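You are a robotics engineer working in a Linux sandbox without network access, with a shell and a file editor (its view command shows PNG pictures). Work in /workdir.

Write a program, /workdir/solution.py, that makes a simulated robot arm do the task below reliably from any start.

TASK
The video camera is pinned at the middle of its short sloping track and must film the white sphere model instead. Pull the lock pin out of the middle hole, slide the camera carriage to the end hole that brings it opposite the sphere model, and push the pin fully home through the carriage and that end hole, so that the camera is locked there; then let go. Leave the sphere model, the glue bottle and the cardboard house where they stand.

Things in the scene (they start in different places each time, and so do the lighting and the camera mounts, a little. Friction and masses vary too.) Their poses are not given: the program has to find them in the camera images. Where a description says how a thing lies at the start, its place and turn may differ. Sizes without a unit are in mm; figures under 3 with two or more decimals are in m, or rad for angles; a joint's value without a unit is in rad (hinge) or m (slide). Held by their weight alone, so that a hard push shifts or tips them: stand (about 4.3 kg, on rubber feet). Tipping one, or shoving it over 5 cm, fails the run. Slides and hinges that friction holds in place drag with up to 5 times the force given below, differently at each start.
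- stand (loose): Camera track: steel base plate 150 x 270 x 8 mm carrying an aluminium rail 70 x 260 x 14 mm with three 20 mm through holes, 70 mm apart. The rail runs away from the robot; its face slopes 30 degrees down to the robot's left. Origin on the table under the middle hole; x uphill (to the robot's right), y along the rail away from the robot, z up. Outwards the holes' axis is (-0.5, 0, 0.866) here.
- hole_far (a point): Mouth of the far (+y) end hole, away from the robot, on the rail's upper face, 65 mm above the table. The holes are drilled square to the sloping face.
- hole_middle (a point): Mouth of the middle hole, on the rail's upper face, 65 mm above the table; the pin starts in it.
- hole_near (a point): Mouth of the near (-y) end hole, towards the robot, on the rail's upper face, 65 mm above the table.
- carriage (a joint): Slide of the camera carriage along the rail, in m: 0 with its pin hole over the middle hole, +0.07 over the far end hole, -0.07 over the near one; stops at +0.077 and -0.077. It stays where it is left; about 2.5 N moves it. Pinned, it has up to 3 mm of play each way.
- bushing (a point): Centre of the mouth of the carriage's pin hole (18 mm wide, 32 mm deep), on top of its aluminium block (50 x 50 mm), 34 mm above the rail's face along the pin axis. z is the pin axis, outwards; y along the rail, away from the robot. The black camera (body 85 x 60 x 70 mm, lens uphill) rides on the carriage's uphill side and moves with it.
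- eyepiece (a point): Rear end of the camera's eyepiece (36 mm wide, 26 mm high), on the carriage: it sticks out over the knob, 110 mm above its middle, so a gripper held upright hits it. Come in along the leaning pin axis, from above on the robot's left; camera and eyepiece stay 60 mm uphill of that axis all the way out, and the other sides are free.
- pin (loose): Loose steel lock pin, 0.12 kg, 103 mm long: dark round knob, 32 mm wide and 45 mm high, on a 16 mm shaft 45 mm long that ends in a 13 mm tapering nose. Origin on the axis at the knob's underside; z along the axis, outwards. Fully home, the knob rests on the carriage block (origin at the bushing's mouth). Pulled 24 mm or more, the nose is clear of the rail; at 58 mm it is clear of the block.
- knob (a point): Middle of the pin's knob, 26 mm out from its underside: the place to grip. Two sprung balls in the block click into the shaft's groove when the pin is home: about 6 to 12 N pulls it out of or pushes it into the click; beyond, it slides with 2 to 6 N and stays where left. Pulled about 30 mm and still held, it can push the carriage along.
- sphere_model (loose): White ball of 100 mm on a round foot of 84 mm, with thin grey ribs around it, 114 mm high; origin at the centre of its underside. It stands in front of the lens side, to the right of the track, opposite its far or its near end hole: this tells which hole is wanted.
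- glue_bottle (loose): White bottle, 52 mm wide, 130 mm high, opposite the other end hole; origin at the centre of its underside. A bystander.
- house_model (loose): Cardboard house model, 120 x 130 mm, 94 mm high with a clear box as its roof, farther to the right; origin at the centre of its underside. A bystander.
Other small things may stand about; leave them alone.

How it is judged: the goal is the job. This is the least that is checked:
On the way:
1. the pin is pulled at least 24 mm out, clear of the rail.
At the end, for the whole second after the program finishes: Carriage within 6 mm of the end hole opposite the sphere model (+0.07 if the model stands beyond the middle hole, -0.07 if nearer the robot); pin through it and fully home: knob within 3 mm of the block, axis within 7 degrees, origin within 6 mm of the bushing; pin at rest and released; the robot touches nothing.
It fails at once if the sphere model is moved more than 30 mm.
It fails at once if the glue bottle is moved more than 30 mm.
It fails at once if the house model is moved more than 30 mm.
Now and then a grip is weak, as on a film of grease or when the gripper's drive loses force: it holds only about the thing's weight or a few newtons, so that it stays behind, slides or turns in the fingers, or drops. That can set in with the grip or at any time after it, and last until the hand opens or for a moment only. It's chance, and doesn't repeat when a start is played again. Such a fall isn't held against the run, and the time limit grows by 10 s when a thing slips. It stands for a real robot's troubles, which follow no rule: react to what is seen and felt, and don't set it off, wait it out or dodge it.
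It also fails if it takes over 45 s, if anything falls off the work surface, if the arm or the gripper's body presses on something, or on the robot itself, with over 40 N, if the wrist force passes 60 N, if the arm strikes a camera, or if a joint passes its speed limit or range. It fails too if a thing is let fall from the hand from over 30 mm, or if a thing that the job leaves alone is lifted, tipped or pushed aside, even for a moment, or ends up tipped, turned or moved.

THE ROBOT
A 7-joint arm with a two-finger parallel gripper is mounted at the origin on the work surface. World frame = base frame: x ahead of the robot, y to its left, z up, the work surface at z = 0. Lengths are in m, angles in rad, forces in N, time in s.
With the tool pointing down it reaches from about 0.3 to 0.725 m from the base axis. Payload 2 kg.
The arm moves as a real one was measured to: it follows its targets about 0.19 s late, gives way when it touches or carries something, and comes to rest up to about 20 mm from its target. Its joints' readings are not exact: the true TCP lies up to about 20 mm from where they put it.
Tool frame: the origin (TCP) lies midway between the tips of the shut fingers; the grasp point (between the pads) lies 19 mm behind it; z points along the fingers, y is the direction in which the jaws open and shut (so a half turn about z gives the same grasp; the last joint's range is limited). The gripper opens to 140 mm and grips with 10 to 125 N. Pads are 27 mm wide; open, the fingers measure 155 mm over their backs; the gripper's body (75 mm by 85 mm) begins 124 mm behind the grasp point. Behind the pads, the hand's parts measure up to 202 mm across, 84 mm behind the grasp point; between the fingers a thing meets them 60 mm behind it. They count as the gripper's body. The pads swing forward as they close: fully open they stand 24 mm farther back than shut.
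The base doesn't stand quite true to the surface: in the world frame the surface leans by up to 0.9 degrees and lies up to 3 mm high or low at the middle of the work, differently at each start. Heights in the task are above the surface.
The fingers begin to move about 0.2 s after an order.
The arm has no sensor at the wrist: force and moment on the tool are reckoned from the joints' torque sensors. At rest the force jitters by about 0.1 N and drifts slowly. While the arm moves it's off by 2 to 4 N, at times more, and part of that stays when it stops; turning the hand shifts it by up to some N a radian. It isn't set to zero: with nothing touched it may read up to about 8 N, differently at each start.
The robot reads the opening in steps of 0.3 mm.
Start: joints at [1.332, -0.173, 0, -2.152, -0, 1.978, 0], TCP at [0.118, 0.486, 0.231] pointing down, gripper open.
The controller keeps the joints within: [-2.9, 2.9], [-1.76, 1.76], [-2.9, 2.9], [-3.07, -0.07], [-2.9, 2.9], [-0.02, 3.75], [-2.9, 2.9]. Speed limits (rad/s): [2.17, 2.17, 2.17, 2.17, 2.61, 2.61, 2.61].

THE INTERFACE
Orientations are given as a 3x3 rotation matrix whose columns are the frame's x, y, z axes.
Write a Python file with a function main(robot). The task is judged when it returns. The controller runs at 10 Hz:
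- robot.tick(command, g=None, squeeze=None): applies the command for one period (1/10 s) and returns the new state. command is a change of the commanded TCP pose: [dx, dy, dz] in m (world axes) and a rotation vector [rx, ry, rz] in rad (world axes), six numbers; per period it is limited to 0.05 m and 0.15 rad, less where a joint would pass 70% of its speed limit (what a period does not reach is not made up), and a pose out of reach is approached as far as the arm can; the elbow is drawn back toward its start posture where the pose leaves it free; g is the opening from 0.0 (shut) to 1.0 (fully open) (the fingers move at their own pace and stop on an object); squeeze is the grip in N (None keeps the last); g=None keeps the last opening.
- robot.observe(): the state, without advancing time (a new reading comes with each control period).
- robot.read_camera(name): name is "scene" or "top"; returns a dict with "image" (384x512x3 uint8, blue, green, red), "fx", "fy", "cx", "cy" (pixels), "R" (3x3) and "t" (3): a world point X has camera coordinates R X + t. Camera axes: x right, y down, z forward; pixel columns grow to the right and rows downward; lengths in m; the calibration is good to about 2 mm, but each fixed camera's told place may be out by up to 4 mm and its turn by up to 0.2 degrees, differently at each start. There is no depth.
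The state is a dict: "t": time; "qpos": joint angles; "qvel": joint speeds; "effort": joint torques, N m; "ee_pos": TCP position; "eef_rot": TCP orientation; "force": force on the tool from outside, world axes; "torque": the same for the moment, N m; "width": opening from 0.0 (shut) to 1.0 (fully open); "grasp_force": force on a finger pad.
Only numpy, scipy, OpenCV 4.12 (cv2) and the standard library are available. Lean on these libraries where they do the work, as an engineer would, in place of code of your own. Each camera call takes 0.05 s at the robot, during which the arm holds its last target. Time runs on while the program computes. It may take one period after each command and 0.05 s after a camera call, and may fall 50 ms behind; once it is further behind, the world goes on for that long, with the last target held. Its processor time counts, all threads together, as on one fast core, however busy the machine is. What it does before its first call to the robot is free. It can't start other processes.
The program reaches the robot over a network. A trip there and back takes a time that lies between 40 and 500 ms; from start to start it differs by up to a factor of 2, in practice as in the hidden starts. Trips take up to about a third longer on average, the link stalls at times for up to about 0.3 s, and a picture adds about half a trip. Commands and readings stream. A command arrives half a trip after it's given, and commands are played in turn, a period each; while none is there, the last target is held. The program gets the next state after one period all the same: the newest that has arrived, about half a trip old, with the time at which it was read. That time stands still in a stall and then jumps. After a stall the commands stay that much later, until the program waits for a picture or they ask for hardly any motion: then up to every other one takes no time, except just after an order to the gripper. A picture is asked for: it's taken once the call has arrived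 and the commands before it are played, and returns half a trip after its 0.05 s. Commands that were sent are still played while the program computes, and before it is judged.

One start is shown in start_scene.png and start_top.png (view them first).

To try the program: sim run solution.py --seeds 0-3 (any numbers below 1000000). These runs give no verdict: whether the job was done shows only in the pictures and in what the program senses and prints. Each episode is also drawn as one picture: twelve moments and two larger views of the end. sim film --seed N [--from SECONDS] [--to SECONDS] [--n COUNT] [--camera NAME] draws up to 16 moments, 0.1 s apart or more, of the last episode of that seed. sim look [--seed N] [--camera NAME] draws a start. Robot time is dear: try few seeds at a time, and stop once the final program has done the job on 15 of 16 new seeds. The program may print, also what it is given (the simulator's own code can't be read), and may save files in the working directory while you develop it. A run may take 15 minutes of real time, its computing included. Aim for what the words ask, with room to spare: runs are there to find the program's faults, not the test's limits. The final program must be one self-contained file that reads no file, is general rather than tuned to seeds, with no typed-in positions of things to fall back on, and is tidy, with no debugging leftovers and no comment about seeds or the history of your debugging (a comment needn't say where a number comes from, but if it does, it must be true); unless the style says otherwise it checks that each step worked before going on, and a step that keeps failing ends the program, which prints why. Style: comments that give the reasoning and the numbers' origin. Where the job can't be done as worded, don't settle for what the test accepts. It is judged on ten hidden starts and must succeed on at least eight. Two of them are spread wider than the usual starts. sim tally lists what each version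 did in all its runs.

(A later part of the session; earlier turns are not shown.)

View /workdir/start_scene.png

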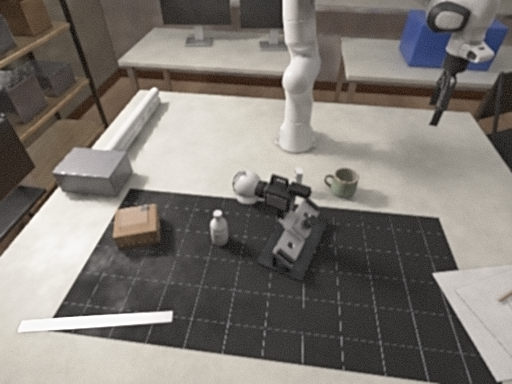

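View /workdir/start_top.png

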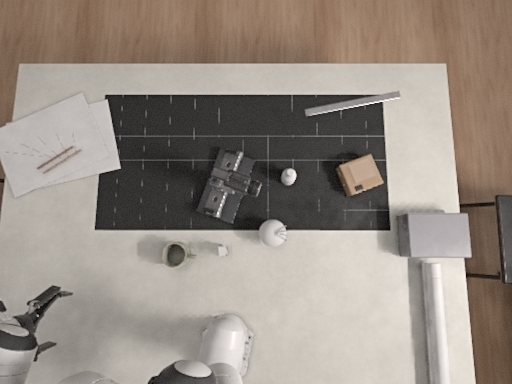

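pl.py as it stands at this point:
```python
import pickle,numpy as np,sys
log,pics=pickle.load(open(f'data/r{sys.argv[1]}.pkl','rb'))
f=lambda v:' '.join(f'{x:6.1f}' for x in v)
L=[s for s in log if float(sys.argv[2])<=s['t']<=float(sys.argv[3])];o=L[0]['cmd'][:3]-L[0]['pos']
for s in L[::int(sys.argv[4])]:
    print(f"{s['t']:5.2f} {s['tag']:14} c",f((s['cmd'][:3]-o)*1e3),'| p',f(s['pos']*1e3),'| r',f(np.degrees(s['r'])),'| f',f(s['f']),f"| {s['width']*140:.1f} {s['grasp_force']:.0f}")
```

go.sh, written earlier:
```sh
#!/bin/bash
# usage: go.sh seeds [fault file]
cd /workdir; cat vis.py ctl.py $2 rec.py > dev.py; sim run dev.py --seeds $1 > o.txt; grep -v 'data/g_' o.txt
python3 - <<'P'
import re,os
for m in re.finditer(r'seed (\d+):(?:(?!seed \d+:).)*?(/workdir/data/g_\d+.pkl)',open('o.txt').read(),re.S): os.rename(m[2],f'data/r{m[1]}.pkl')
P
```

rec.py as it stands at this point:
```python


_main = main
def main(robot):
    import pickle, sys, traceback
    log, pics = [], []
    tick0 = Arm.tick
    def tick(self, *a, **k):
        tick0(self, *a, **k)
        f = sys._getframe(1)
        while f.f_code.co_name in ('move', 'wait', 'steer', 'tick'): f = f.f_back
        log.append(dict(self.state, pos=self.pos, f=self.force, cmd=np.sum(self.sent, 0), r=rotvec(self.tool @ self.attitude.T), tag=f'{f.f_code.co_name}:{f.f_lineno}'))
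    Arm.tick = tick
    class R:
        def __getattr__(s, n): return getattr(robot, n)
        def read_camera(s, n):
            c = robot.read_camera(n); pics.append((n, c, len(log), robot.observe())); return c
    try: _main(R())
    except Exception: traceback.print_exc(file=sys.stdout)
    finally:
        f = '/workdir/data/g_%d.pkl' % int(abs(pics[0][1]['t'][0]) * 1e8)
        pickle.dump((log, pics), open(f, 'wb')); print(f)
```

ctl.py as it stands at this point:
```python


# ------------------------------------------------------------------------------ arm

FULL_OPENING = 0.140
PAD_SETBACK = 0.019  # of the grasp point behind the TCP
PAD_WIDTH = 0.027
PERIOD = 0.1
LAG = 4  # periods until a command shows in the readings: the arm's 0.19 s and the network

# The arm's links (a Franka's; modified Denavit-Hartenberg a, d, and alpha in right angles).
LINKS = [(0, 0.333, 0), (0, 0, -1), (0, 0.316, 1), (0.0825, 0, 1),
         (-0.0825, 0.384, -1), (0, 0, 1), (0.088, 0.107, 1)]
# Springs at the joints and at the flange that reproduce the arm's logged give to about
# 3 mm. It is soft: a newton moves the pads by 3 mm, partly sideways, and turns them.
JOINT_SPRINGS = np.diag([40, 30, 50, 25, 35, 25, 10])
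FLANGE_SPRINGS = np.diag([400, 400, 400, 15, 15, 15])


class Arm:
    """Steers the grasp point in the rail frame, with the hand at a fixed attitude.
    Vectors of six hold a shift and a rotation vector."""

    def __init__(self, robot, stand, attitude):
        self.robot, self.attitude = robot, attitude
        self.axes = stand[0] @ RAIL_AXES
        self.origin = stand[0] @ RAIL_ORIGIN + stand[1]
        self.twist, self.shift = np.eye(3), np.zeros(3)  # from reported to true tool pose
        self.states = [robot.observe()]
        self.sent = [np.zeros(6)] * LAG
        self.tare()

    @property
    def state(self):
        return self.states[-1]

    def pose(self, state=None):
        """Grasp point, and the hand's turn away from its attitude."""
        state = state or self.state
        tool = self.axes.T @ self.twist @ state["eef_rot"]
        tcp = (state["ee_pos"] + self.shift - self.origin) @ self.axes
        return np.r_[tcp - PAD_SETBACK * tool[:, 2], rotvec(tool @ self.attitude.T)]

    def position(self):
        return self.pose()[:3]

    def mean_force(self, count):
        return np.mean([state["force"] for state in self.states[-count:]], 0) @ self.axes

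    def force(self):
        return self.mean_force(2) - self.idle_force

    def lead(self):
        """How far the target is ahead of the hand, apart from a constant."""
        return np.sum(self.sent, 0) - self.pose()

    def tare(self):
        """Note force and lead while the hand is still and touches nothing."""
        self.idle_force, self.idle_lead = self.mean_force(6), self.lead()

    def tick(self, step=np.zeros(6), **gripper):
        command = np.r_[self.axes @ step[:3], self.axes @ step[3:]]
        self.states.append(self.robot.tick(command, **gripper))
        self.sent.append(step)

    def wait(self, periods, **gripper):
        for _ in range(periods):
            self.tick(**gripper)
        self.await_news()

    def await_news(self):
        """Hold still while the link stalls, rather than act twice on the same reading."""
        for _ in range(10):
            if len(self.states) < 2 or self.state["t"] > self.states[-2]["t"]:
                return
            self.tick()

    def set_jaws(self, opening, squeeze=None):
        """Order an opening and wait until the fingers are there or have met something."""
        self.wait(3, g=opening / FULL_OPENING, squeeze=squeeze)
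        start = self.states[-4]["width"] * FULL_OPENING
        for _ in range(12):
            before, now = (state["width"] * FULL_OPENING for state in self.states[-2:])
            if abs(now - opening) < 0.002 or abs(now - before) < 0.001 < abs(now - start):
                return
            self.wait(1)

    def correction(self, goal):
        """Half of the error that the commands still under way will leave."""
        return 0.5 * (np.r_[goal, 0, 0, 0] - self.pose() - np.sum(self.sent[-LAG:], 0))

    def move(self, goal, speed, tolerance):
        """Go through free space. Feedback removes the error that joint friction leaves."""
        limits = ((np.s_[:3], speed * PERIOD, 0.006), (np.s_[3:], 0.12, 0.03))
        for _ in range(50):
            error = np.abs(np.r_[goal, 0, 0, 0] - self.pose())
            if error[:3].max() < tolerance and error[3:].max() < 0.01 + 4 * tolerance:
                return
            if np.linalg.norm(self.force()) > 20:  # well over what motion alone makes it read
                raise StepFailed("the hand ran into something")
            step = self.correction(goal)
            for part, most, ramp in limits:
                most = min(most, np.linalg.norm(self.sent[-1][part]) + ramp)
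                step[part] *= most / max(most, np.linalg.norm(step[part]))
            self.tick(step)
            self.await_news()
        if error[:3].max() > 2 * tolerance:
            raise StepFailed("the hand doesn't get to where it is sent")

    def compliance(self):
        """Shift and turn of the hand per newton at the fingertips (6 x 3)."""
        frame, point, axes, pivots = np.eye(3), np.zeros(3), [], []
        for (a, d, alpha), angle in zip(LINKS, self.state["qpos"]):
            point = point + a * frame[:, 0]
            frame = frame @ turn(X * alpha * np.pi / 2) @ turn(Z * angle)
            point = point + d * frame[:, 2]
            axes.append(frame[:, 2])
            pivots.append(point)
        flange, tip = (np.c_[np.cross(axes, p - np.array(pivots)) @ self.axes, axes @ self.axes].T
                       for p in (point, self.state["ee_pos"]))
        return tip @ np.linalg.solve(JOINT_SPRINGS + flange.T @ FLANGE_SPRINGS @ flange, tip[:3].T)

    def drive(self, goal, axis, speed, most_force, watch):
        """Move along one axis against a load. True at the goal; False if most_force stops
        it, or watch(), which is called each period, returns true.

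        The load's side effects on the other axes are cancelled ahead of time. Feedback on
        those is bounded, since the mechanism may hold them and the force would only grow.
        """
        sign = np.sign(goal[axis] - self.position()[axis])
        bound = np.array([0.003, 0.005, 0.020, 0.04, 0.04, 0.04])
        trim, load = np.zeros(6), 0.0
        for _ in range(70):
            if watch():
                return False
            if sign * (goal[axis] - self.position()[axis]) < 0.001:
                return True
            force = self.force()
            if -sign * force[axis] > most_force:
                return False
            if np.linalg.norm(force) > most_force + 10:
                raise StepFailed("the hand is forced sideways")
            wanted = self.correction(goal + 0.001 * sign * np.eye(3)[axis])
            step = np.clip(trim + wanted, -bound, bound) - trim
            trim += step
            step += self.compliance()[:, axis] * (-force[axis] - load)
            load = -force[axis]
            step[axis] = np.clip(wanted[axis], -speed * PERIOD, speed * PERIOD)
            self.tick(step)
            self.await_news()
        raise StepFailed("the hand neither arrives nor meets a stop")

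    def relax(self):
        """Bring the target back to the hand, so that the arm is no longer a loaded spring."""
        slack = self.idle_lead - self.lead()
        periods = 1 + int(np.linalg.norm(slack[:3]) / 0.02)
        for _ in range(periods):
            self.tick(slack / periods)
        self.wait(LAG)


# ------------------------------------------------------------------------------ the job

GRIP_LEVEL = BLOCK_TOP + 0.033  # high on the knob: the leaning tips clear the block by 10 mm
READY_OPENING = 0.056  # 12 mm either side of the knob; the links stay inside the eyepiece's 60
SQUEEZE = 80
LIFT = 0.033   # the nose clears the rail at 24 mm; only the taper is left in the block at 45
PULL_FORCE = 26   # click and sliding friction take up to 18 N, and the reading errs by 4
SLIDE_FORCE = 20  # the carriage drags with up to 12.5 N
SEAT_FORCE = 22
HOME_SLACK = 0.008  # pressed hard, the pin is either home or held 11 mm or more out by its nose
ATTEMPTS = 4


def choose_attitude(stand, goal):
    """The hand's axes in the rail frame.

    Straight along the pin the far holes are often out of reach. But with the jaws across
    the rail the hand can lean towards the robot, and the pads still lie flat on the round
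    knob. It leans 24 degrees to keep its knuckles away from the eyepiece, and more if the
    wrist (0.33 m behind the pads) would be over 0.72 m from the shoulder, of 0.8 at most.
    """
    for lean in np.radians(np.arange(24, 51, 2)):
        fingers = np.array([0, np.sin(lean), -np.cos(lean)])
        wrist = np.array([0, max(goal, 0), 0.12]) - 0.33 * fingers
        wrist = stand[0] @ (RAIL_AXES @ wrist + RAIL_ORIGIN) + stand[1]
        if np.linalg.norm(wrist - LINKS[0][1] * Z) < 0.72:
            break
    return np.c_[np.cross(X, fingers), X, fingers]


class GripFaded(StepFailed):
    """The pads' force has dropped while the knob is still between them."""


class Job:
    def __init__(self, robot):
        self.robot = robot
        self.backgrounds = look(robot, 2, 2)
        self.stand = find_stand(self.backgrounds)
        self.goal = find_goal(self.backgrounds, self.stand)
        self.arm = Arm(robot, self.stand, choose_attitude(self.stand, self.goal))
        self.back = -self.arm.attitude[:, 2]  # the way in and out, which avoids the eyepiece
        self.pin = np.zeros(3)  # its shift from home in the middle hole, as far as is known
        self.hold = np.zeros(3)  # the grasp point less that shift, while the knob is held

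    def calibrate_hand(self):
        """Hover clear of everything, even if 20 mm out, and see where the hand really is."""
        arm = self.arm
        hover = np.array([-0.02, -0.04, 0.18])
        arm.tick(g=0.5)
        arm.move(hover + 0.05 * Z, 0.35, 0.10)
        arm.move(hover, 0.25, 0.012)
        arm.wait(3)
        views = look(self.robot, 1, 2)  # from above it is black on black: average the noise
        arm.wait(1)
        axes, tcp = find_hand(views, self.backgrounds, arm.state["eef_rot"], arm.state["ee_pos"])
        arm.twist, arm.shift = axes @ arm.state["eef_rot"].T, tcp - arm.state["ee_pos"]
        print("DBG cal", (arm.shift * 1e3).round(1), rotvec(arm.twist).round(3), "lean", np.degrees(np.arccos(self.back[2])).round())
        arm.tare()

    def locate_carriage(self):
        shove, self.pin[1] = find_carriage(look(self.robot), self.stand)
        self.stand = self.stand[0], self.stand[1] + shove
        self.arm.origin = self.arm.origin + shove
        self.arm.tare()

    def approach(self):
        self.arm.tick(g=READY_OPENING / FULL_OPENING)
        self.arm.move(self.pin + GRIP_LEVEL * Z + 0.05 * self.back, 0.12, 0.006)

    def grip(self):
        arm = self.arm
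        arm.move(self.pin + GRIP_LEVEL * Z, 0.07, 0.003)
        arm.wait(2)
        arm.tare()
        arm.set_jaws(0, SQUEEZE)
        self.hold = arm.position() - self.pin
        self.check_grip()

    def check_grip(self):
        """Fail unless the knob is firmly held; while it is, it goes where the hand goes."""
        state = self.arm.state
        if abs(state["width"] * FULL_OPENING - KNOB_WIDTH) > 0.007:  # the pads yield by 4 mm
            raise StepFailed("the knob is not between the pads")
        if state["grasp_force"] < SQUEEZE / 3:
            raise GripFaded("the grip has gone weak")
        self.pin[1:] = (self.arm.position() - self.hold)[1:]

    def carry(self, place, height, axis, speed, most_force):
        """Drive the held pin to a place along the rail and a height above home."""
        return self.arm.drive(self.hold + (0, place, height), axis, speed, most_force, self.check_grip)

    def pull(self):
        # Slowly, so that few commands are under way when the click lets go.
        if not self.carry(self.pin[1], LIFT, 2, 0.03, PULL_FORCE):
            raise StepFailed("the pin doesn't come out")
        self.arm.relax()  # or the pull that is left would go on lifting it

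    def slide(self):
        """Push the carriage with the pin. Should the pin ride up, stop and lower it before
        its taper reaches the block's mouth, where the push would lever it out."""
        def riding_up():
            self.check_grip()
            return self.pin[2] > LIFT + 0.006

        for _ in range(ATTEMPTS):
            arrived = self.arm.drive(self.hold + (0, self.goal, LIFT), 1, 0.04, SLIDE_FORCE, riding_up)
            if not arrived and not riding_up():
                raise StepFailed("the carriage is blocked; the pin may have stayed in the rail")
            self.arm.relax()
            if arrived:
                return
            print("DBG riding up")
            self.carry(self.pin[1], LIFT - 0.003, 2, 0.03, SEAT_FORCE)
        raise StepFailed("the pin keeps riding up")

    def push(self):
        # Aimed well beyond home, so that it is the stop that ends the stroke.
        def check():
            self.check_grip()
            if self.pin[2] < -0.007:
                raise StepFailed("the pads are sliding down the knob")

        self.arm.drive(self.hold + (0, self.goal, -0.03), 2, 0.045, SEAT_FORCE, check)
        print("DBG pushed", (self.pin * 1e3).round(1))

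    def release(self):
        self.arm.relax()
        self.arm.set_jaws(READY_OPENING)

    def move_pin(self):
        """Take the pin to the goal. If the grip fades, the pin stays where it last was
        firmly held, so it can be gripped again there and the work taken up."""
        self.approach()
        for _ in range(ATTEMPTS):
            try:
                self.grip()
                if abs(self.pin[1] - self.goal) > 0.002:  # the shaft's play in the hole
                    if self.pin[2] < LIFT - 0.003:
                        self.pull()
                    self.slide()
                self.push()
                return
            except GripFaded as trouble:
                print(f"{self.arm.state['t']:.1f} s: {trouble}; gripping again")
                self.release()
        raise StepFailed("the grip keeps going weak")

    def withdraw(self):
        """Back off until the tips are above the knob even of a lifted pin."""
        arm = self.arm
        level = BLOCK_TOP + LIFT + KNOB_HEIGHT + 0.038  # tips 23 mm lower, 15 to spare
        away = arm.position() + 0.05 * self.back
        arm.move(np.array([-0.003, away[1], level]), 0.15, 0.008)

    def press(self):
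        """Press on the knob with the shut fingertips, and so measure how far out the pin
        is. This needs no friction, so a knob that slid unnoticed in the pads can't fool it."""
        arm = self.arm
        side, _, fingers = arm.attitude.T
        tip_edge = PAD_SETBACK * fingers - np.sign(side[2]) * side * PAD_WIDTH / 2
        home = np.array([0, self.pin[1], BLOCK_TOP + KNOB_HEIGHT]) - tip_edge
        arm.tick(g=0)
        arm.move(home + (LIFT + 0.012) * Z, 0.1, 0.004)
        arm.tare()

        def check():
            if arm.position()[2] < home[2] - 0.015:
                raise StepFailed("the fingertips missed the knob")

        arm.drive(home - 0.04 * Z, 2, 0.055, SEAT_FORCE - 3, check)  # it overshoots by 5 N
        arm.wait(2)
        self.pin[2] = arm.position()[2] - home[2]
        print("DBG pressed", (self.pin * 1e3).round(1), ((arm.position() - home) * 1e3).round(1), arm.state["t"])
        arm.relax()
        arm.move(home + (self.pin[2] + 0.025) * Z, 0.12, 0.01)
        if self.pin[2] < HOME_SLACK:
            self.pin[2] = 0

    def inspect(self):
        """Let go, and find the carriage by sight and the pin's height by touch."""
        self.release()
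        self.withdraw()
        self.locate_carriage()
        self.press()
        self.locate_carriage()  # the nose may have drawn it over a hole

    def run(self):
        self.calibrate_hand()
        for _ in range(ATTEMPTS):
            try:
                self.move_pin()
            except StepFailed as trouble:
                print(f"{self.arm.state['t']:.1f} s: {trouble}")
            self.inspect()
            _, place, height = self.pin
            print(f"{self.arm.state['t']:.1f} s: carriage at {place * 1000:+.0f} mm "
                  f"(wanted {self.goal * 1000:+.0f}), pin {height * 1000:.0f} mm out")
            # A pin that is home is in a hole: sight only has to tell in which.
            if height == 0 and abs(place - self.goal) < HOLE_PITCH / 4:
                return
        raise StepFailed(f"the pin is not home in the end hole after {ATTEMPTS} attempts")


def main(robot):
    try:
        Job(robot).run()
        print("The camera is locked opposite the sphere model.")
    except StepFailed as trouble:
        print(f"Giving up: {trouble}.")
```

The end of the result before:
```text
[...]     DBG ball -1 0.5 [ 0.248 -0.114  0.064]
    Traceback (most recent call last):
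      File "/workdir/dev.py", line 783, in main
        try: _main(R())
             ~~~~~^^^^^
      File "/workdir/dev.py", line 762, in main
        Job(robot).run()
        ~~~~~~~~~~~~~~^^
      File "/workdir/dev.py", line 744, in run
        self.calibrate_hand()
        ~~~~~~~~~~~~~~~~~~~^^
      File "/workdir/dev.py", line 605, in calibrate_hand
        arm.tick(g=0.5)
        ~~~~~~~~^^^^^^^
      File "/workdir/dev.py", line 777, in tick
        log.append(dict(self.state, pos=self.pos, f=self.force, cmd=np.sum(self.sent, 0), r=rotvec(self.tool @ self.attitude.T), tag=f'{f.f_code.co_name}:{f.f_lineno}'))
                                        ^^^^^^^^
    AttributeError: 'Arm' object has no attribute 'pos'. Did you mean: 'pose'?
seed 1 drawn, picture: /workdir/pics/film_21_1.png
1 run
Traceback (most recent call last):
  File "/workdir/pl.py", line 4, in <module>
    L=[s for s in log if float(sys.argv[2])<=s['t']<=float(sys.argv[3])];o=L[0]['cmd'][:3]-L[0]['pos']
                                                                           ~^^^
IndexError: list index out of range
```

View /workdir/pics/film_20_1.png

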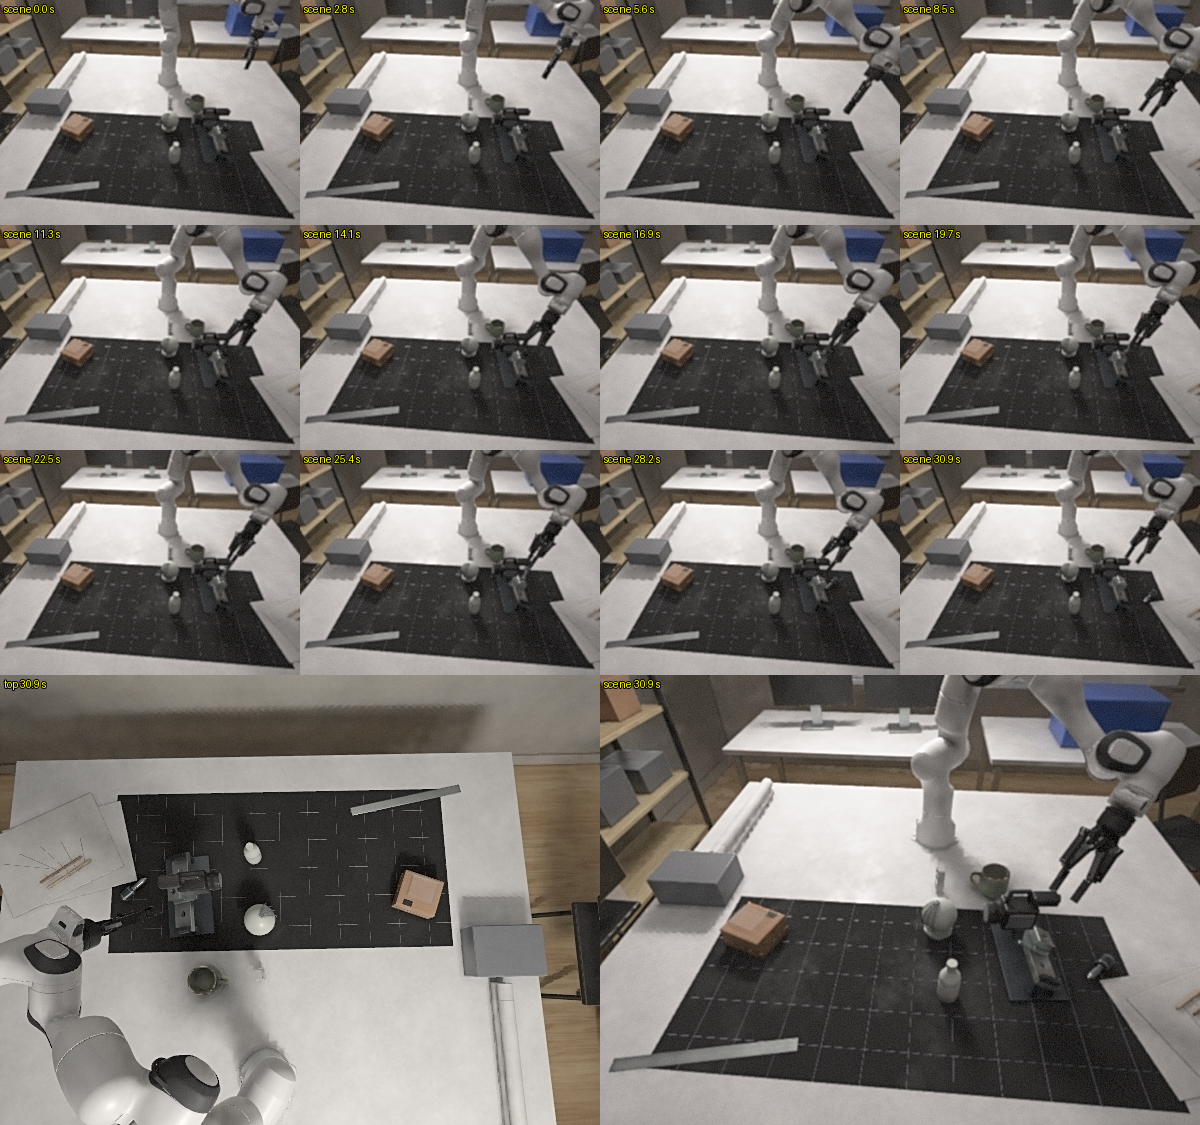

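```bash
cd /workdir; python3 - <<'E'
s=open('rec.py').read()
s=s.replace("pos=self.pos, f=self.force,","pos=self.position(), f=self.force(),").replace("rotvec(self.tool @ self.attitude.T)","self.pose()[3:]").replace("'steer'","'drive','await_news','carry'").replace("{f.f_code.co_name}:{f.f_lineno}","{f.f_code.co_name}")
open('rec.py','w').write(s)
s=open('ctl.py').read()
s=s.replace("BLOCK_TOP + 0.033  # high on the knob: the leaning tips clear the block by 10 mm","BLOCK_TOP + 0.030  # pads on most of the knob, their tips 7 mm above the block")
s=s.replace("SQUEEZE = 80\n","SQUEEZE = 120  # pushing the carriage twists the knob in the pads with up to 0.8 N m\n").replace("LIFT = 0.033","LIFT = 0.031")
s=s.replace('''abs(state["width"] * FULL_OPENING - KNOB_WIDTH) > 0.007:  # the pads yield by 4 mm''','''not -0.010 < state["width"] * FULL_OPENING - KNOB_WIDTH < 0.005:  # the pads yield''')
s=s.replace('''        if self.pin[2] < HOME_SLACK:
''','''        if self.pin[2] < HOME_SLACK:  # it is home, and the rest is the cameras' error
            arm.origin = arm.origin + self.pin[2] * arm.axes[:, 2]
''')
open('ctl.py','w').write(s)
E
bash go.sh 1; python3 pl.py 1 3 50 2
```

```text
seed 1: ran (29.13 s, 1.07 s of it while the program computed)
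  peaks (forces smoothed over 0.04 s; joint_speed as a share of its limit): {'wrist_N': 27.75, 'joint_speed': 0.4}
  printed:
    DBG stand 0.304 [ 0.5669  0.2748 -0.004 ] 0.065 [0.34, 0.25, 0.2, 0.15, 0.14, 0.14, 0.14, 0.14]
    DBG ball 1 0.09 [0.256 0.11  0.064]
    DBG ball -1 0.5 [ 0.248 -0.114  0.064]
    DBG hand 0.362 [ -6.   0. -12.]
    DBG cal [ -8.1   0.9 -13. ] [-0.01   0.013  0.009] lean 24.0
    DBG pushed [  0.  -68.7  -1.5]
    DBG track 0.3 [0. 2. 0.]
    DBG carriage 0.21 -67.0
    DBG pressed [  0. -67.  -3.] [-4.2  1.6 -3. ] 25.8
    DBG track 0.28 [-1.  2.  0.]
    DBG carriage 0.22 -67.5
    27.2 s: carriage at -68 mm (wanted -70), pin 0 mm out
    The camera is locked opposite the sphere model.
seed 1 drawn, picture: /workdir/pics/film_22_1.png
1 run
 3.00 calibrate_hand c  -79.6 -266.6  254.1 | p  -79.6 -266.6  254.1 | r   -0.1    4.9   33.5 | f   -0.7   -3.2   -0.0 | 70.1 0
 3.20 calibrate_hand c  -62.8 -203.3  247.8 | p  -62.9 -201.4  246.3 | r   -0.3    3.2   20.1 | f   -0.4   -3.4    0.9 | 70.1 0
 3.40 calibrate_hand c  -55.7 -179.8  245.6 | p  -50.5 -135.7  238.9 | r   -0.5    1.8   10.1 | f   -1.2   -4.8    0.6 | 70.1 0
 3.60 calibrate_hand c  -49.8 -172.7  213.7 | p  -39.7  -81.9  230.6 | r   -0.7    1.3    5.5 | f   -1.6   -1.9   -0.4 | 70.1 0
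 3.80 calibrate_hand c  -44.3 -163.0  202.1 | p  -34.5  -63.9  221.0 | r   -0.7    0.6    2.8 | f   -2.1   -3.3    1.0 | 70.1 0
 4.00 calibrate_hand c  -42.3 -157.9  201.7 | p  -28.4  -57.7  201.1 | r   -1.0   -0.9    0.6 | f   -2.3   -4.3    0.8 | 70.1 0
 4.20 calibrate_hand c  -41.2 -154.9  193.9 | p  -23.7  -49.9  193.1 | r   -1.0   -1.2    0.0 | f   -1.9   -4.1   -0.3 | 70.1 0
 4.40 calibrate_hand c  -40.3 -153.4  191.0 | p  -23.5  -43.9  190.6 | r   -0.5   -0.7   -0.1 | f   -1.8   -4.7    1.2 | 70.1 0
 4.60 calibrate_hand c  -40.3 -153.4  191.0 | p  -23.7  -40.5  183.2 | r   -0.3   -0.5   -0.2 | f   -0.9   -4.1    0.9 | 70.1 0
 5.55 calibrate_hand c  -40.3 -153.4  191.0 | p  -23.8  -39.5  180.7 | r   -0.2   -0.5   -0.1 | f   -1.5   -4.4    1.4 | 70.1 0
 5.83 approach       c  -37.7 -151.2  186.1 | p  -31.6  -47.3  170.2 | r   -0.6   -1.0    0.7 | f    0.3    0.1    0.9 | 70.1 0
 6.03 approach       c  -27.4 -142.4  166.3 | p  -31.8  -46.7  170.0 | r   -0.5   -0.9    0.7 | f    0.4    0.1    0.9 | 58.4 0
 6.23 approach       c  -16.6 -134.4  146.4 | p  -27.4  -40.1  160.5 | r    0.0   -0.5    0.3 | f   -1.3   -0.5    0.6 | 56.0 0
 6.43 approach       c  -12.1 -132.6  138.3 | p  -15.3  -29.6  138.9 | r    0.0   -0.4   -0.0 | f   -0.8    0.2   -0.4 | 56.0 0
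 6.63 approach       c  -12.5 -133.0  137.8 | p   -5.0  -23.1  120.2 | r   -0.3   -0.3   -0.2 | f   -0.5    1.3   -0.5 | 56.0 0
 6.83 approach       c  -11.2 -131.4  135.7 | p   -2.6  -23.4  115.1 | r   -0.3   -0.1   -0.0 | f   -0.7    0.4   -0.5 | 56.0 0
 7.03 grip           c  -10.8 -125.6  122.9 | p   -2.1  -23.9  115.5 | r   -0.0    0.0    0.1 | f   -0.7    1.5   -0.2 | 56.0 0
 7.23 grip           c  -10.6 -119.8  110.2 | p   -1.5  -22.7  111.5 | r    0.1    0.1    0.2 | f   -0.0    0.2    0.4 | 56.0 0
 7.43 grip           c  -10.6 -113.3   97.8 | p    1.8  -19.3  100.4 | r    0.1    0.3    0.1 | f   -0.7   -0.4   -0.2 | 56.0 0
 7.63 grip           c  -12.8 -107.7   89.1 | p    4.2  -14.7   88.5 | r    0.0    0.4    0.1 | f    0.0    0.8   -0.4 | 56.0 0
 7.83 grip           c  -14.3 -105.6   86.5 | p    3.6   -9.2   76.4 | r   -0.0    0.3    0.1 | f   -0.2    0.3   -0.2 | 56.0 0
 8.03 grip           c  -14.2 -103.6   85.4 | p    1.2   -6.9   67.7 | r   -0.1    0.1    0.1 | f    0.4    0.4   -0.3 | 56.0 0
 8.23 grip           c  -14.1 -100.9   85.5 | p    0.1   -6.5   65.4 | r   -0.1    0.1    0.2 | f   -0.5    0.6    0.5 | 56.0 0
 8.43 grip           c  -14.4  -99.4   85.0 | p    0.7   -5.4   65.1 | r   -0.1    0.1    0.2 | f   -0.2    0.2   -0.2 | 56.0 0
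 8.63 grip           c  -14.9  -98.1   84.7 | p    1.3   -4.2   64.3 | r   -0.1    0.2    0.1 | f   -0.3   -0.6    0.3 | 56.0 0
 8.83 grip           c  -15.4  -96.9   85.1 | p    1.1   -3.1   63.7 | r   -0.1    0.1    0.0 | f   -0.2   -0.5    0.0 | 56.0 0
 9.03 grip           c  -15.4  -96.6   85.2 | p    0.2   -1.8   63.6 | r   -0.0    0.1    0.0 | f   -0.3   -0.5   -0.5 | 56.0 0
 9.23 set_jaws       c  -15.4  -96.6   85.2 | p   -0.4   -0.6   63.9 | r    0.0    0.1   -0.0 | f    0.7    0.5   -0.2 | 56.0 0
 9.43 set_jaws       c  -15.4  -96.6   85.2 | p   -0.5   -0.2   64.0 | r    0.1    0.1   -0.0 | f   -0.1    0.3    0.1 | 56.0 0
 9.63 set_jaws       c  -15.4  -96.6   85.2 | p    2.5    2.0   65.5 | r    0.4   -0.2   -0.1 | f    1.3   -3.7    0.9 | 26.8 117
 9.83 pull           c  -14.1  -99.0   88.2 | p    2.4    1.9   65.5 | r    0.4   -0.3   -0.1 | f    3.0   -5.7    3.3 | 26.8 118
10.03 pull           c  -14.9  -97.4   94.2 | p    2.5    1.8   65.5 | r    0.4   -0.3   -0.1 | f    2.6   -5.4    3.1 | 26.8 118
10.23 pull           c  -15.8  -95.9  100.2 | p    2.4    1.7   65.6 | r    0.3   -0.2   -0.1 | f    2.2   -3.2    0.6 | 26.8 117
10.43 pull           c  -15.9  -95.4  106.2 | p    2.4    1.8   65.9 | r    0.3   -0.2   -0.2 | f    1.9   -2.6   -1.9 | 26.8 118
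10.63 pull           c  -15.6  -96.1  112.2 | p    2.6    1.9   67.7 | r    0.2   -0.1   -0.5 | f    1.0   -2.5   -3.7 | 26.8 118
10.83 pull           c  -17.6  -92.7  118.2 | p    2.8    1.9   68.9 | r   -0.0    0.1   -0.7 | f    0.7    0.2   -8.1 | 26.5 118
11.03 pull           c  -17.7  -92.8  124.2 | p    2.7    2.2   69.7 | r   -0.0    0.2   -0.8 | f    0.5   -0.2   -9.5 | 26.5 118
11.23 pull           c  -16.8  -93.2  130.2 | p    2.4    2.4   73.5 | r    0.0    0.1   -0.9 | f    2.2   -3.5   -7.8 | 26.5 118
11.43 pull           c  -16.6  -94.9  136.2 | p    2.6    2.6   81.9 | r   -0.2   -0.0   -0.9 | f    2.2   -3.4   -6.2 | 26.5 118
11.63 pull           c  -17.3  -93.8  138.4 | p    2.5    2.9   89.0 | r   -0.4   -0.1   -0.7 | f    2.4   -3.5   -6.1 | 26.5 118
11.83 pull           c  -17.0  -94.7  139.0 | p    2.4    3.1   92.5 | r   -0.3   -0.2   -0.4 | f    2.8   -4.1   -6.4 | 26.5 118
12.03 pull           c  -16.8  -95.8  141.3 | p    2.4    3.1   93.5 | r   -0.3   -0.2   -0.3 | f    3.5   -4.1   -6.1 | 26.5 118
12.23 pull           c  -17.1  -95.4  142.0 | p    2.5    3.0   94.6 | r   -0.2   -0.2   -0.2 | f    3.0   -4.1   -5.6 | 26.5 118
12.43 relax          c  -14.8  -94.3  129.5 | p    2.6    3.0   96.5 | r   -0.1   -0.1   -0.1 | f    3.7   -4.6   -5.0 | 26.5 118
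12.63 relax          c  -12.8  -92.5  117.1 | p    2.7    2.9   97.2 | r   -0.1   -0.1   -0.1 | f    2.9   -4.5   -2.6 | 26.5 118
12.83 relax          c  -12.8  -92.5  117.1 | p    2.8    2.8   96.9 | r   -0.1   -0.1   -0.1 | f    2.5   -5.0    2.2 | 26.5 119
13.03 slide          c  -11.6  -96.5  121.5 | p    2.8    2.8   96.9 | r   -0.1   -0.1   -0.1 | f    2.3   -5.1    2.6 | 26.5 119
13.23 slide          c  -12.8 -104.5  117.9 | p    2.8    2.8   96.9 | r   -0.1   -0.1   -0.1 | f    2.3   -5.1    2.4 | 26.5 119
13.43 slide          c  -13.1 -112.5  116.2 | p    2.2    2.0   96.4 | r    0.1   -0.4   -0.2 | f    3.2   -2.7    2.6 | 26.5 119
13.63 slide          c  -12.8 -120.5  117.0 | p    1.9    1.3   95.9 | r    0.2   -0.5   -0.2 | f    3.0    0.0    1.9 | 26.5 119
13.83 slide          c  -13.1 -128.5  115.9 | p    1.7   -0.0   95.7 | r    0.4   -0.6   -0.3 | f    0.3    3.6   -0.5 | 26.5 118
14.03 slide          c  -12.8 -136.5  116.0 | p    2.1   -2.4   95.2 | r    0.6   -0.6   -0.3 | f    0.8    5.4   -1.9 | 26.5 118
14.23 slide          c  -13.4 -144.5  115.0 | p    2.2   -3.2   95.2 | r    0.7   -0.4   -0.2 | f    0.1    9.4   -2.5 | 26.5 118
14.43 slide          c  -13.7 -152.5  114.2 | p    2.5   -4.3   95.3 | r    1.0   -0.2   -0.1 | f   -0.1   11.2   -4.1 | 26.5 118
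14.63 slide          c  -13.6 -160.5  115.4 | p    2.6   -6.6   95.2 | r    0.9   -0.0   -0.1 | f   -0.6   12.5   -3.7 | 26.5 118
14.83 slide          c  -13.8 -168.5  115.3 | p    2.6  -11.3   95.2 | r    0.8    0.1    0.0 | f    0.9   13.2   -3.5 | 26.5 118
15.03 slide          c  -13.6 -176.5  116.4 | p    2.7  -17.8   95.2 | r    0.7    0.2    0.2 | f    1.9   12.1   -4.0 | 26.5 118
15.23 slide          c  -13.9 -184.5  116.4 | p    2.7  -24.5   95.2 | r    0.5    0.3    0.2 | f    2.3   12.7   -4.4 | 26.5 118
15.43 slide          c  -14.2 -192.5  116.2 | p    2.6  -33.2   95.2 | r    0.3    0.2    0.1 | f    2.7   13.1   -4.7 | 26.5 118
15.63 slide          c  -13.9 -200.5  117.5 | p    2.4  -41.5   95.2 | r    0.0    0.0    0.1 | f    2.3   12.5   -5.0 | 26.5 118
15.83 slide          c  -13.8 -208.4  118.0 | p    2.2  -49.5   95.2 | r   -0.2   -0.0    0.0 | f    2.1   12.2   -4.6 | 26.5 118
16.03 slide          c  -13.9 -210.9  118.0 | p    2.3  -58.7   95.1 | r   -0.3    0.0   -0.0 | f    3.2   11.7   -4.5 | 26.5 118
16.23 slide          c  -13.7 -210.7  119.0 | p    2.3  -66.4   95.1 | r   -0.5    0.0    0.0 | f    2.8   12.3   -5.1 | 26.5 118
16.43 relax          c  -13.5 -195.2  118.1 | p    2.3  -69.4   95.1 | r   -0.4    0.1    0.0 | f    2.4   12.3   -5.2 | 26.5 118
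16.63 relax          c  -12.9 -163.8  116.5 | p    2.5  -69.6   95.2 | r   -0.3    0.0    0.0 | f    1.3   11.2   -5.0 | 26.5 118
16.83 relax          c  -12.9 -163.8  116.5 | p    2.9  -68.2   95.2 | r   -0.1   -0.0    0.1 | f   -0.4    4.4   -2.4 | 26.5 118
17.03 relax          c  -12.9 -163.8  116.5 | p    2.8  -67.2   95.0 | r   -0.1   -0.1    0.0 | f   -0.3   -1.4    0.2 | 26.5 119
17.23 push           c  -13.1 -164.7  107.5 | p    2.8  -67.2   94.9 | r   -0.1   -0.1    0.0 | f   -0.2   -1.5    0.5 | 26.5 119
17.43 push           c  -13.2 -164.9   98.5 | p    2.6  -67.3   94.0 | r   -0.2   -0.1    0.0 | f   -0.0   -0.9    1.0 | 26.5 119
17.63 push           c  -12.7 -165.8   89.5 | p    2.2  -66.3   89.2 | r   -0.3   -0.3   -0.1 | f    0.0   -0.9    1.5 | 26.5 119
17.83 push           c  -12.6 -167.7   80.5 | p    2.3  -65.2   81.3 | r   -0.3   -0.4   -0.2 | f    0.3   -0.9    3.3 | 26.5 119
18.03 push           c  -12.1 -169.1   71.5 | p    2.0  -66.0   74.1 | r   -0.2   -0.4   -0.2 | f    0.2   -1.9    3.5 | 26.5 119
18.23 push           c  -13.4 -166.1   62.5 | p    2.3  -66.2   64.8 | r   -0.1   -0.3   -0.2 | f    2.2   -2.0    4.0 | 26.5 120
18.43 push           c   -9.0 -175.4   53.5 | p    2.3  -66.1   64.6 | r    0.2   -0.2   -0.3 | f    4.5   -8.4   12.5 | 26.5 120
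18.63 push           c   -8.2 -174.7   44.5 | p    2.5  -66.8   64.4 | r    0.5    0.0   -0.3 | f    3.4   -6.2   14.7 | 26.5 120
18.83 push           c   -7.6 -173.1   35.5 | p    2.5  -66.8   64.2 | r    0.5    0.0   -0.3 | f    3.8   -5.4   17.3 | 26.5 120
19.03 push           c   -5.2 -179.6   26.5 | p    2.7  -66.8   64.0 | r    0.7    0.2   -0.1 | f    5.6   -8.6   22.0 | 26.5 121
19.23 relax          c   -8.8 -170.9   56.0 | p    3.0  -67.1   63.7 | r    0.8    0.4    0.0 | f    5.2   -7.5   24.9 | 26.5 121
19.43 relax          c  -12.5 -162.3   85.4 | p    2.9  -67.1   64.1 | r    0.9    0.4    0.0 | f    3.5   -6.1   19.4 | 26.5 121
19.63 relax          c  -12.5 -162.3   85.4 | p    2.5  -67.0   64.8 | r    0.9    0.5    0.0 | f    3.7   -5.4    7.9 | 26.5 120
19.83 relax          c  -12.5 -162.3   85.4 | p    2.5  -67.0   64.9 | r    0.9    0.5    0.0 | f    3.8   -5.8    4.1 | 26.5 120
20.03 set_jaws       c  -12.5 -162.3   85.4 | p    2.5  -67.0   64.9 | r    0.9    0.5    0.0 | f    3.9   -5.8    4.1 | 26.5 120
20.23 set_jaws       c  -12.5 -162.3   85.4 | p    2.6  -66.8   64.3 | r    0.9    0.4    0.0 | f    2.3   -3.0    1.2 | 38.5 0
20.43 withdraw       c  -12.9 -163.7   91.2 | p    2.7  -65.1   63.6 | r    0.9    0.4   -0.1 | f   -0.8    0.7   -1.5 | 56.0 0
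20.63 withdraw       c  -14.6 -170.3  117.4 | p    2.4  -64.4   64.4 | r    1.0    0.4   -0.1 | f    0.5    0.8   -1.3 | 56.0 0
20.83 withdraw       c  -16.1 -179.2  145.9 | p    0.3  -60.2   76.0 | r    1.6    0.7   -0.4 | f   -0.2    0.3   -1.6 | 56.0 0
21.03 withdraw       c  -15.6 -188.6  159.0 | p   -4.4  -62.0  101.1 | r    1.8    0.8   -1.3 | f   -0.2    0.7   -1.3 | 56.0 0
21.23 withdraw       c  -13.0 -192.9  163.2 | p   -8.3  -71.0  126.8 | r    1.4    0.6   -1.3 | f   -1.0    0.5   -0.2 | 56.0 0
21.43 withdraw       c  -11.4 -194.5  166.7 | p   -7.4  -77.7  138.0 | r    0.9    0.3   -0.8 | f   -0.4    0.4   -0.3 | 56.0 0
21.63 withdraw       c  -11.5 -197.3  169.0 | p   -4.2  -79.5  140.3 | r    0.5    0.0   -0.5 | f   -0.2    1.2   -0.4 | 56.0 0
22.40 press          c  -10.9 -191.3  168.3 | p   -3.0  -82.9  144.1 | r    0.1   -0.1   -0.3 | f    0.5    0.2   -0.7 | 56.0 0
22.60 press          c   -9.0 -179.0  168.3 | p   -3.0  -82.8  144.2 | r    0.1   -0.1   -0.2 | f    0.3    0.0   -0.5 | 43.9 0
22.80 press          c   -8.8 -177.8  169.0 | p   -0.7  -79.1  146.4 | r    0.2   -0.1   -0.0 | f   -0.3   -0.2   -0.2 | 0.3 0
23.00 press          c  -10.7 -173.1  166.4 | p    4.4  -72.5  148.8 | r    0.2   -0.1   -0.0 | f    0.3   -0.5    0.5 | 0.0 0
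23.20 press          c  -12.9 -170.0  165.0 | p    4.7  -70.7  148.9 | r    0.2   -0.1   -0.1 | f   -0.3   -0.3    1.1 | 0.0 0
23.40 press          c  -13.5 -169.4  164.9 | p    3.5  -68.0  146.3 | r   -0.0   -0.3   -0.1 | f    0.7   -0.1    0.2 | 0.0 0
23.60 press          c  -14.3 -167.6  165.0 | p    1.9  -65.6  144.6 | r   -0.2   -0.4   -0.1 | f   -0.2   -0.1    0.5 | 0.0 0
23.80 press          c  -14.8 -166.7  154.0 | p    1.5  -64.5  144.8 | r   -0.2   -0.4   -0.2 | f    0.2    0.7   -0.8 | 0.0 0
24.00 press          c  -15.4 -166.6  143.0 | p    2.5  -63.5  142.9 | r   -0.3   -0.5   -0.3 | f    0.1    0.3   -0.5 | 0.0 0
24.20 press          c  -16.3 -167.1  132.0 | p    1.0  -61.1  134.9 | r   -0.5   -0.5   -0.2 | f    0.5   -0.2   -0.6 | 0.0 0
24.40 press          c  -15.6 -167.9  121.0 | p   -1.1  -60.8  122.7 | r   -0.9   -0.4    0.2 | f   -0.3   -0.0   -0.7 | 0.0 0
24.60 press          c  -14.3 -168.2  110.0 | p   -3.2  -62.3  110.6 | r   -1.2   -0.2    0.8 | f    0.2    1.0   -0.3 | 0.0 0
24.80 press          c  -13.0 -167.5   99.0 | p   -3.4  -62.4   99.5 | r   -1.0   -0.3    1.3 | f    0.9   -1.7    5.4 | 0.0 7
25.00 press          c   -8.4 -174.1   88.0 | p   -5.4  -59.2  100.3 | r   -0.0    0.1    1.2 | f    1.3   -2.2    8.6 | 0.0 5
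25.20 press          c   -7.4 -173.7   77.0 | p   -4.3  -60.4   99.7 | r    0.2    0.4    0.7 | f    0.6   -2.0   13.0 | -0.0 7
25.40 press          c   -4.9 -176.6   66.0 | p   -4.5  -60.5   99.5 | r    0.5    0.7    0.5 | f    1.1   -3.5   17.5 | 0.0 9
25.60 press          c   -3.1 -179.3   55.0 | p   -4.4  -60.7   99.2 | r    0.6    0.7    0.5 | f    1.3   -3.5   20.8 | 0.0 11
25.80 press          c   -3.1 -179.3   55.0 | p   -4.2  -60.8   98.8 | r    0.6    0.7    0.4 | f    1.1   -3.4   25.1 | 0.0 13
26.00 relax          c  -11.8 -171.0   87.1 | p   -4.2  -60.8   98.8 | r    0.5    0.8    0.3 | f    1.1   -3.8   26.8 | 0.0 13
26.20 relax          c  -20.5 -162.8  119.3 | p   -4.2  -60.6   99.5 | r    0.6    0.8    0.3 | f    0.4   -3.3   18.9 | 0.0 8
26.40 relax          c  -20.5 -162.8  119.3 | p   -4.4  -59.8  101.0 | r    0.7    1.0    0.3 | f    0.3   -1.8    5.3 | -0.0 1
26.60 relax          c  -20.5 -162.8  119.3 | p   -3.5  -58.9  100.4 | r    0.6    0.9    0.4 | f   -0.0    0.2   -1.0 | -0.0 0
26.80 press          c  -18.3 -165.1  133.9 | p   -3.5  -58.6  100.4 | r    0.5    0.9    0.4 | f    0.9    0.1   -0.1 | -0.0 0
27.00 press          c  -17.1 -166.2  140.3 | p   -4.5  -57.7  103.4 | r    0.5    1.1    0.5 | f    0.1    0.2   -1.7 | -0.0 0
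27.20 press          c  -16.1 -168.0  140.2 | p   -3.7  -56.4  114.4 | r    0.4    1.0    0.4 | f    0.7    0.7   -1.5 | -0.0 0
```

View /workdir/pics/film_22_1.png

```bash
cd /workdir; bash go.sh 2,5,10,15 | grep -v -e ball -e 'DBG stand' -e drawn
```

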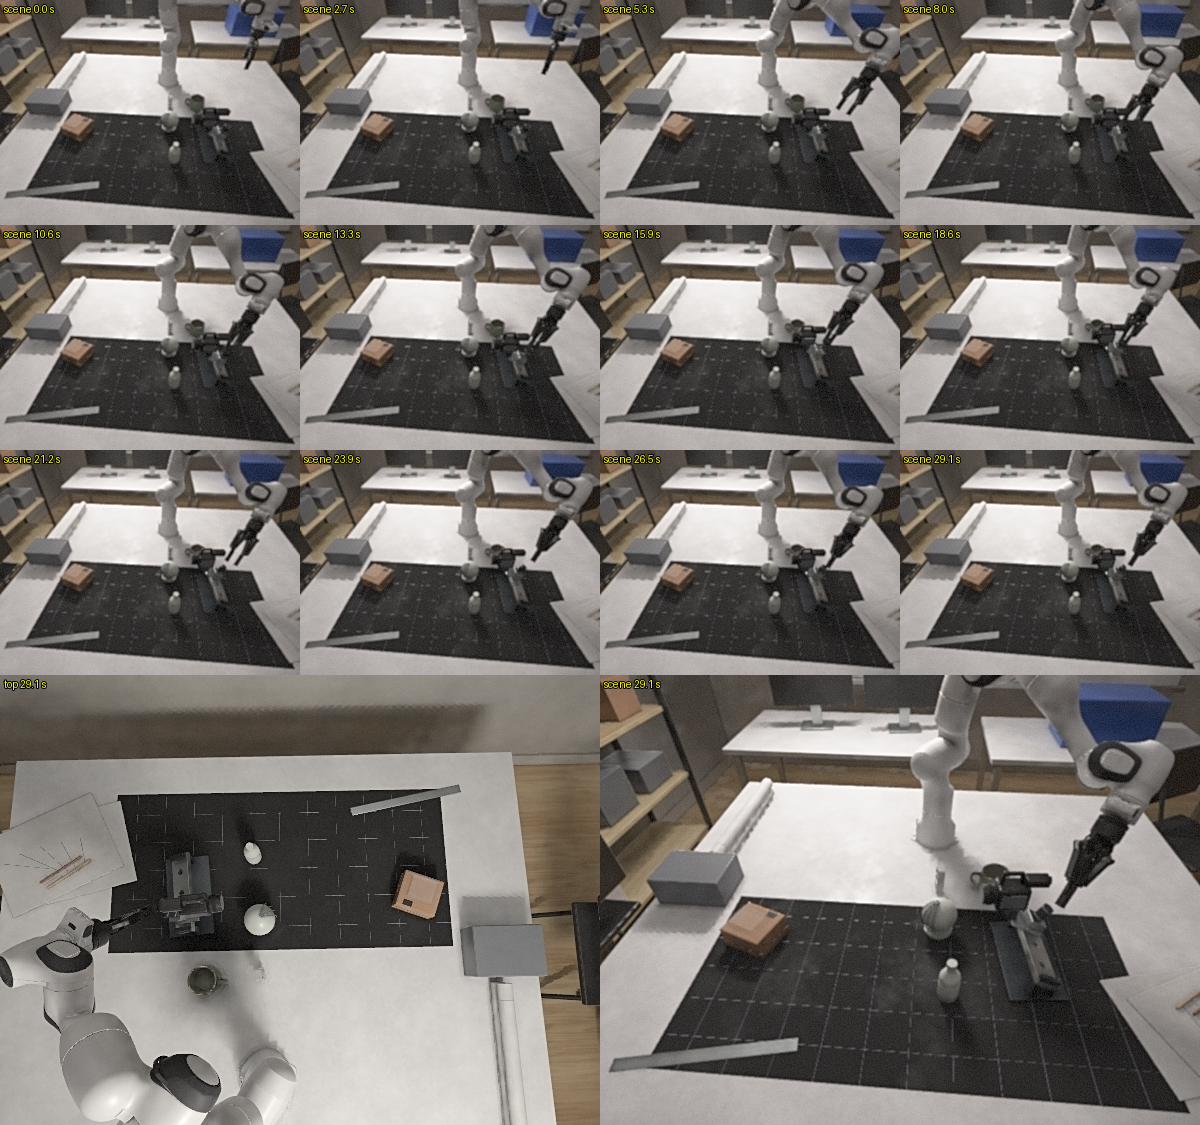

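```text
seed 2: ran (27.41 s, 0.98 s of it while the program computed)
  peaks (forces smoothed over 0.04 s; joint_speed as a share of its limit): {'wrist_N': 28.15, 'joint_speed': 0.4}
  printed:
    DBG hand 0.366 [-3.  0. -9.]
    DBG cal [-3.7  2.3 -9.1] [-0.001  0.009  0.007] lean 36.0
    DBG pushed [ 0.  70.9 -1.5]
    DBG track 0.33 [0. 0. 0.]
    DBG carriage 0.19 71.0
    DBG pressed [ 0.  71.  -2.2] [-2.8  2.  -2.2] 24.2417
    DBG track 0.32 [0. 0. 0.]
    DBG carriage 0.2 72.0
    25.7 s: carriage at +72 mm (wanted +70), pin 0 mm out
    The camera is locked opposite the sphere model.
seed 5: ran (27.78 s, 0.92 s of it while the program computed)
  peaks (forces smoothed over 0.04 s; joint_speed as a share of its limit): {'wrist_N': 27.76, 'joint_speed': 0.38}
  printed:
    DBG hand 0.374 [-9.  0. -9.]
    DBG cal [-13.1   2.  -10.4] [ 0.014  0.016 -0.02 ] lean 24.0
    DBG pushed [ 0.  68.3 -0.7]
    DBG track 0.31 [-1.  3.  0.]
    DBG carriage 0.27 69.0
    DBG pressed [ 0.  69.  -1.7] [-4.5 -0.  -1.7] 24.6333
    DBG track 0.32 [0. 2. 0.]
    DBG carriage 0.26 70.5
    26.0 s: carriage at +71 mm (wanted +70), pin 0 mm out
    The camera is locked opposite the sphere model.
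seed 10: ran (29.32 s, 1.02 s of it while the program computed)
  peaks (forces smoothed over 0.04 s; joint_speed as a share of its limit): {'wrist_N': 29.14, 'joint_speed': 0.38}
  printed:
    DBG hand 0.39 [ -6.   6. -12.]
    DBG cal [ -8.    7.2 -10.9] [0.006 0.023 0.01 ] lean 24.0
    DBG pushed [  0.  -68.2  -0.8]
    DBG track 0.36 [0. 0. 0.]
    DBG carriage 0.24 -70.5
    DBG pressed [  0.  -70.5   0.8] [-0.3  4.7  0.8] 25.9
    DBG track 0.36 [0. 0. 0.]
    DBG carriage 0.23 -70.5
    27.4 s: carriage at -70 mm (wanted -70), pin 0 mm out
    The camera is locked opposite the sphere model.
seed 15: ran (27.97 s, 0.96 s of it while the program computed)
  peaks (forces smoothed over 0.04 s; joint_speed as a share of its limit): {'wrist_N': 27.14, 'joint_speed': 0.55}
  printed:
    DBG hand 0.395 [ -9.   3. -15.]
    DBG cal [-12.6   3.1 -17.5] [ 0.021  0.031 -0.019] lean 40.0
    DBG pushed [ 0.  69.  -1.1]
    DBG track 0.23 [0. 1. 0.]
    DBG carriage 0.23 68.5
    DBG pressed [ 0.  68.5 -3.8] [-7.5  3.4 -3.8] 24.8167
    DBG track 0.19 [ 4. -1.  0.]
    DBG carriage 0.25 64.0
    26.2 s: carriage at +64 mm (wanted +70), pin 0 mm out
    The camera is locked opposite the sphere model.
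4 run
```

```bash
cd /workdir; python3 - <<'E'
s=open('ctl.py').read()
s=s.replace("bound = np.array([0.003, 0.005, 0.020,","bound = np.array([0.008, 0.008, 0.020,")
s=s.replace('''        self.arm.origin = self.arm.origin + shove
''','''        self.arm.origin = self.arm.origin + shove
        self.arm.wait(1)
''')
open('ctl.py','w').write(s)
E
cat > fault.py <<'E'


_m1 = main
def main(robot):
    import sys, json
    plan = json.load(open('/workdir/faults.json'))
    class R:
        n = 0; on = False; left = 0; f = None
        def __getattr__(s, n): return getattr(robot, n)
        def read_camera(s, n):
            c = robot.read_camera(n)
            if s.f is None: s.f = plan[str(int(abs(c['t'][0]) * 1e8))]; print('FAULT', s.f)
            return c
        def tick(s, c, g=None, squeeze=None):
            f = sys._getframe(1); names = []
            while f: names.append(f.f_code.co_name); f = f.f_back
            tag, at, dur, felt = s.f
            if g is not None: s.on = False
            if s.on:
                s.left -= 1
                if s.left == 0: s.on = False; g = 0; s.fake = 5
            if tag in names:
                s.n += 1
                if s.n == at: s.on = True; s.left = dur; g = 31.7 / 140
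            st = dict(robot.tick(c, g=g, squeeze=squeeze))
            s.fake = s.__dict__.get('fake', 0) - 1
            if (s.on or s.fake >= 0) and not felt: st['grasp_force'] = 120.
            return st
    _m1(R())
E
cat > setf.py <<'E'
import sys,json,pickle
json.dump({str(int(abs(pickle.load(open(f'data/s{k}.pkl','rb'))['scene'][0]['t'][0])*1e8)):v for k,v in eval(sys.argv[1]).items()},open('faults.json','w'))
E
python3 setf.py "{4:('pull',3,5,0),6:('slide',12,4,0),7:('slide',12,99,1),9:('push',1,99,0)}"; bash go.sh 4,6,7,9 fault.py | grep -v -e ball -e 'DBG stand'
```

```text
seed 4: ran (28.59 s, 0.83 s of it while the program computed)
  peaks (forces smoothed over 0.04 s; joint_speed as a share of its limit): {'wrist_N': 27.43, 'joint_speed': 0.37}
  printed:
    FAULT ['pull', 3, 5, 0]
    DBG hand 0.347 [-9.  3. -9.]
    DBG cal [-11.7   5.8  -8.8] [0.005 0.041 0.022] lean 24.0
    DBG pushed [ 0.  71.  -0.8]
    DBG track 0.36 [ 3. -1.  0.]
    DBG carriage 0.21 71.5
    DBG pressed [ 0.  71.5  2.6] [-2.4  2.3  2.6] 25.325
    DBG track 0.35 [3. 0. 0.]
    DBG carriage 0.2 71.0
    27.2 s: carriage at +71 mm (wanted +70), pin 0 mm out
    The camera is locked opposite the sphere model.
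seed 6: stopped at 45.00 s: out of time (45.0 s, 0.92 s of it while the program computed)
  peaks (forces smoothed over 0.04 s; joint_speed as a share of its limit): {'wrist_N': 31.29, 'joint_speed': 0.39}
  printed:
    FAULT ['slide', 12, 4, 0]
    DBG hand 0.368 [ -9.   3. -12.]
    DBG cal [ -9.3   3.7 -12.3] [-0.001 -0.009  0.002] lean 24.0
    DBG riding up
    22.9 s: the hand neither arrives nor meets a stop
    DBG track 0.37 [0. 0. 0.]
    DBG carriage 0.22 -32.0
    DBG pressed [  0.  -32.   21.8] [-3.6 13.9 21.8] 29.4833
    DBG track 0.37 [0. 0. 0.]
    DBG carriage 0.21 -33.0
    32.0 s: carriage at -33 mm (wanted -70), pin 22 mm out
    DBG pushed [  0.  -69.5  -2.3]
seed 7: ran (53.99 s, 0.92 s of it while the program computed)
  peaks (forces smoothed over 0.04 s; joint_speed as a share of its limit): {'wrist_N': 27.46, 'joint_speed': 0.38}
  printed:
    FAULT ['slide', 12, 99, 1]
    DBG hand 0.384 [-9.  3. -9.]
    DBG cal [-10.9   5.3 -11. ] [0.004 0.018 0.004] lean 24.0
    10.7 s: the grip has gone weak; gripping again
    12.7 s: the grip has gone weak; gripping again
    16.9 s: the grip has gone weak; gripping again
    22.9 s: the grip has gone weak; gripping again
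    24.2 s: the grip keeps going weak
    DBG track 0.34 [0. 0. 0.]
    DBG carriage 0.19 -1.0
    DBG pressed [ 0.  -1.   0.2] [ 0.2 -6.5  0.2] 29.7667
    DBG track 0.34 [1. 0. 0.]
    DBG carriage 0.18 -1.0
    31.7 s: carriage at -1 mm (wanted +70), pin 0 mm out
    DBG pushed [ 0. 68.  3.]
    DBG track 0.32 [2. 0. 0.]
    DBG carriage 0.19 73.0
    DBG pressed [ 0.  73.  -0.5] [-4.   3.3 -0.5] 50.5417
    DBG track 0.32 [2. 0. 0.]
    DBG carriage 0.19 74.0
    52.6 s: carriage at +74 mm (wanted +70), pin 0 mm out
    The camera is locked opposite the sphere model.
seed 9: ran (28.21 s, 0.89 s of it while the program computed)
  peaks (forces smoothed over 0.04 s; joint_speed as a share of its limit): {'wrist_N': 25.28, 'joint_speed': 0.4}
  printed:
    FAULT ['push', 1, 99, 0]
    DBG hand 0.321 [-3.  3. -6.]
    DBG cal [-4.9  1.1 -5.7] [-0.004  0.007 -0.011] lean 24.0
    18.3 s: the pads are sliding down the knob
    DBG track 0.32 [1. 0. 0.]
    DBG carriage 0.24 -68.0
    DBG pressed [  0.  -68.   -3.3] [ 1.9  4.7 -3.3] 24.8417
    DBG track 0.3 [1. 0. 0.]
    DBG carriage 0.21 -68.0
    26.8 s: carriage at -68 mm (wanted -70), pin 0 mm out
    The camera is locked opposite the sphere model.
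seed 4 drawn, picture: /workdir/pics/film_30_4.png
seed 6 drawn, picture: /workdir/pics/film_30_6.png
seed 7 drawn, picture: /workdir/pics/film_30_7.png
seed 9 drawn, picture: /workdir/pics/film_30_9.png
4 run
```

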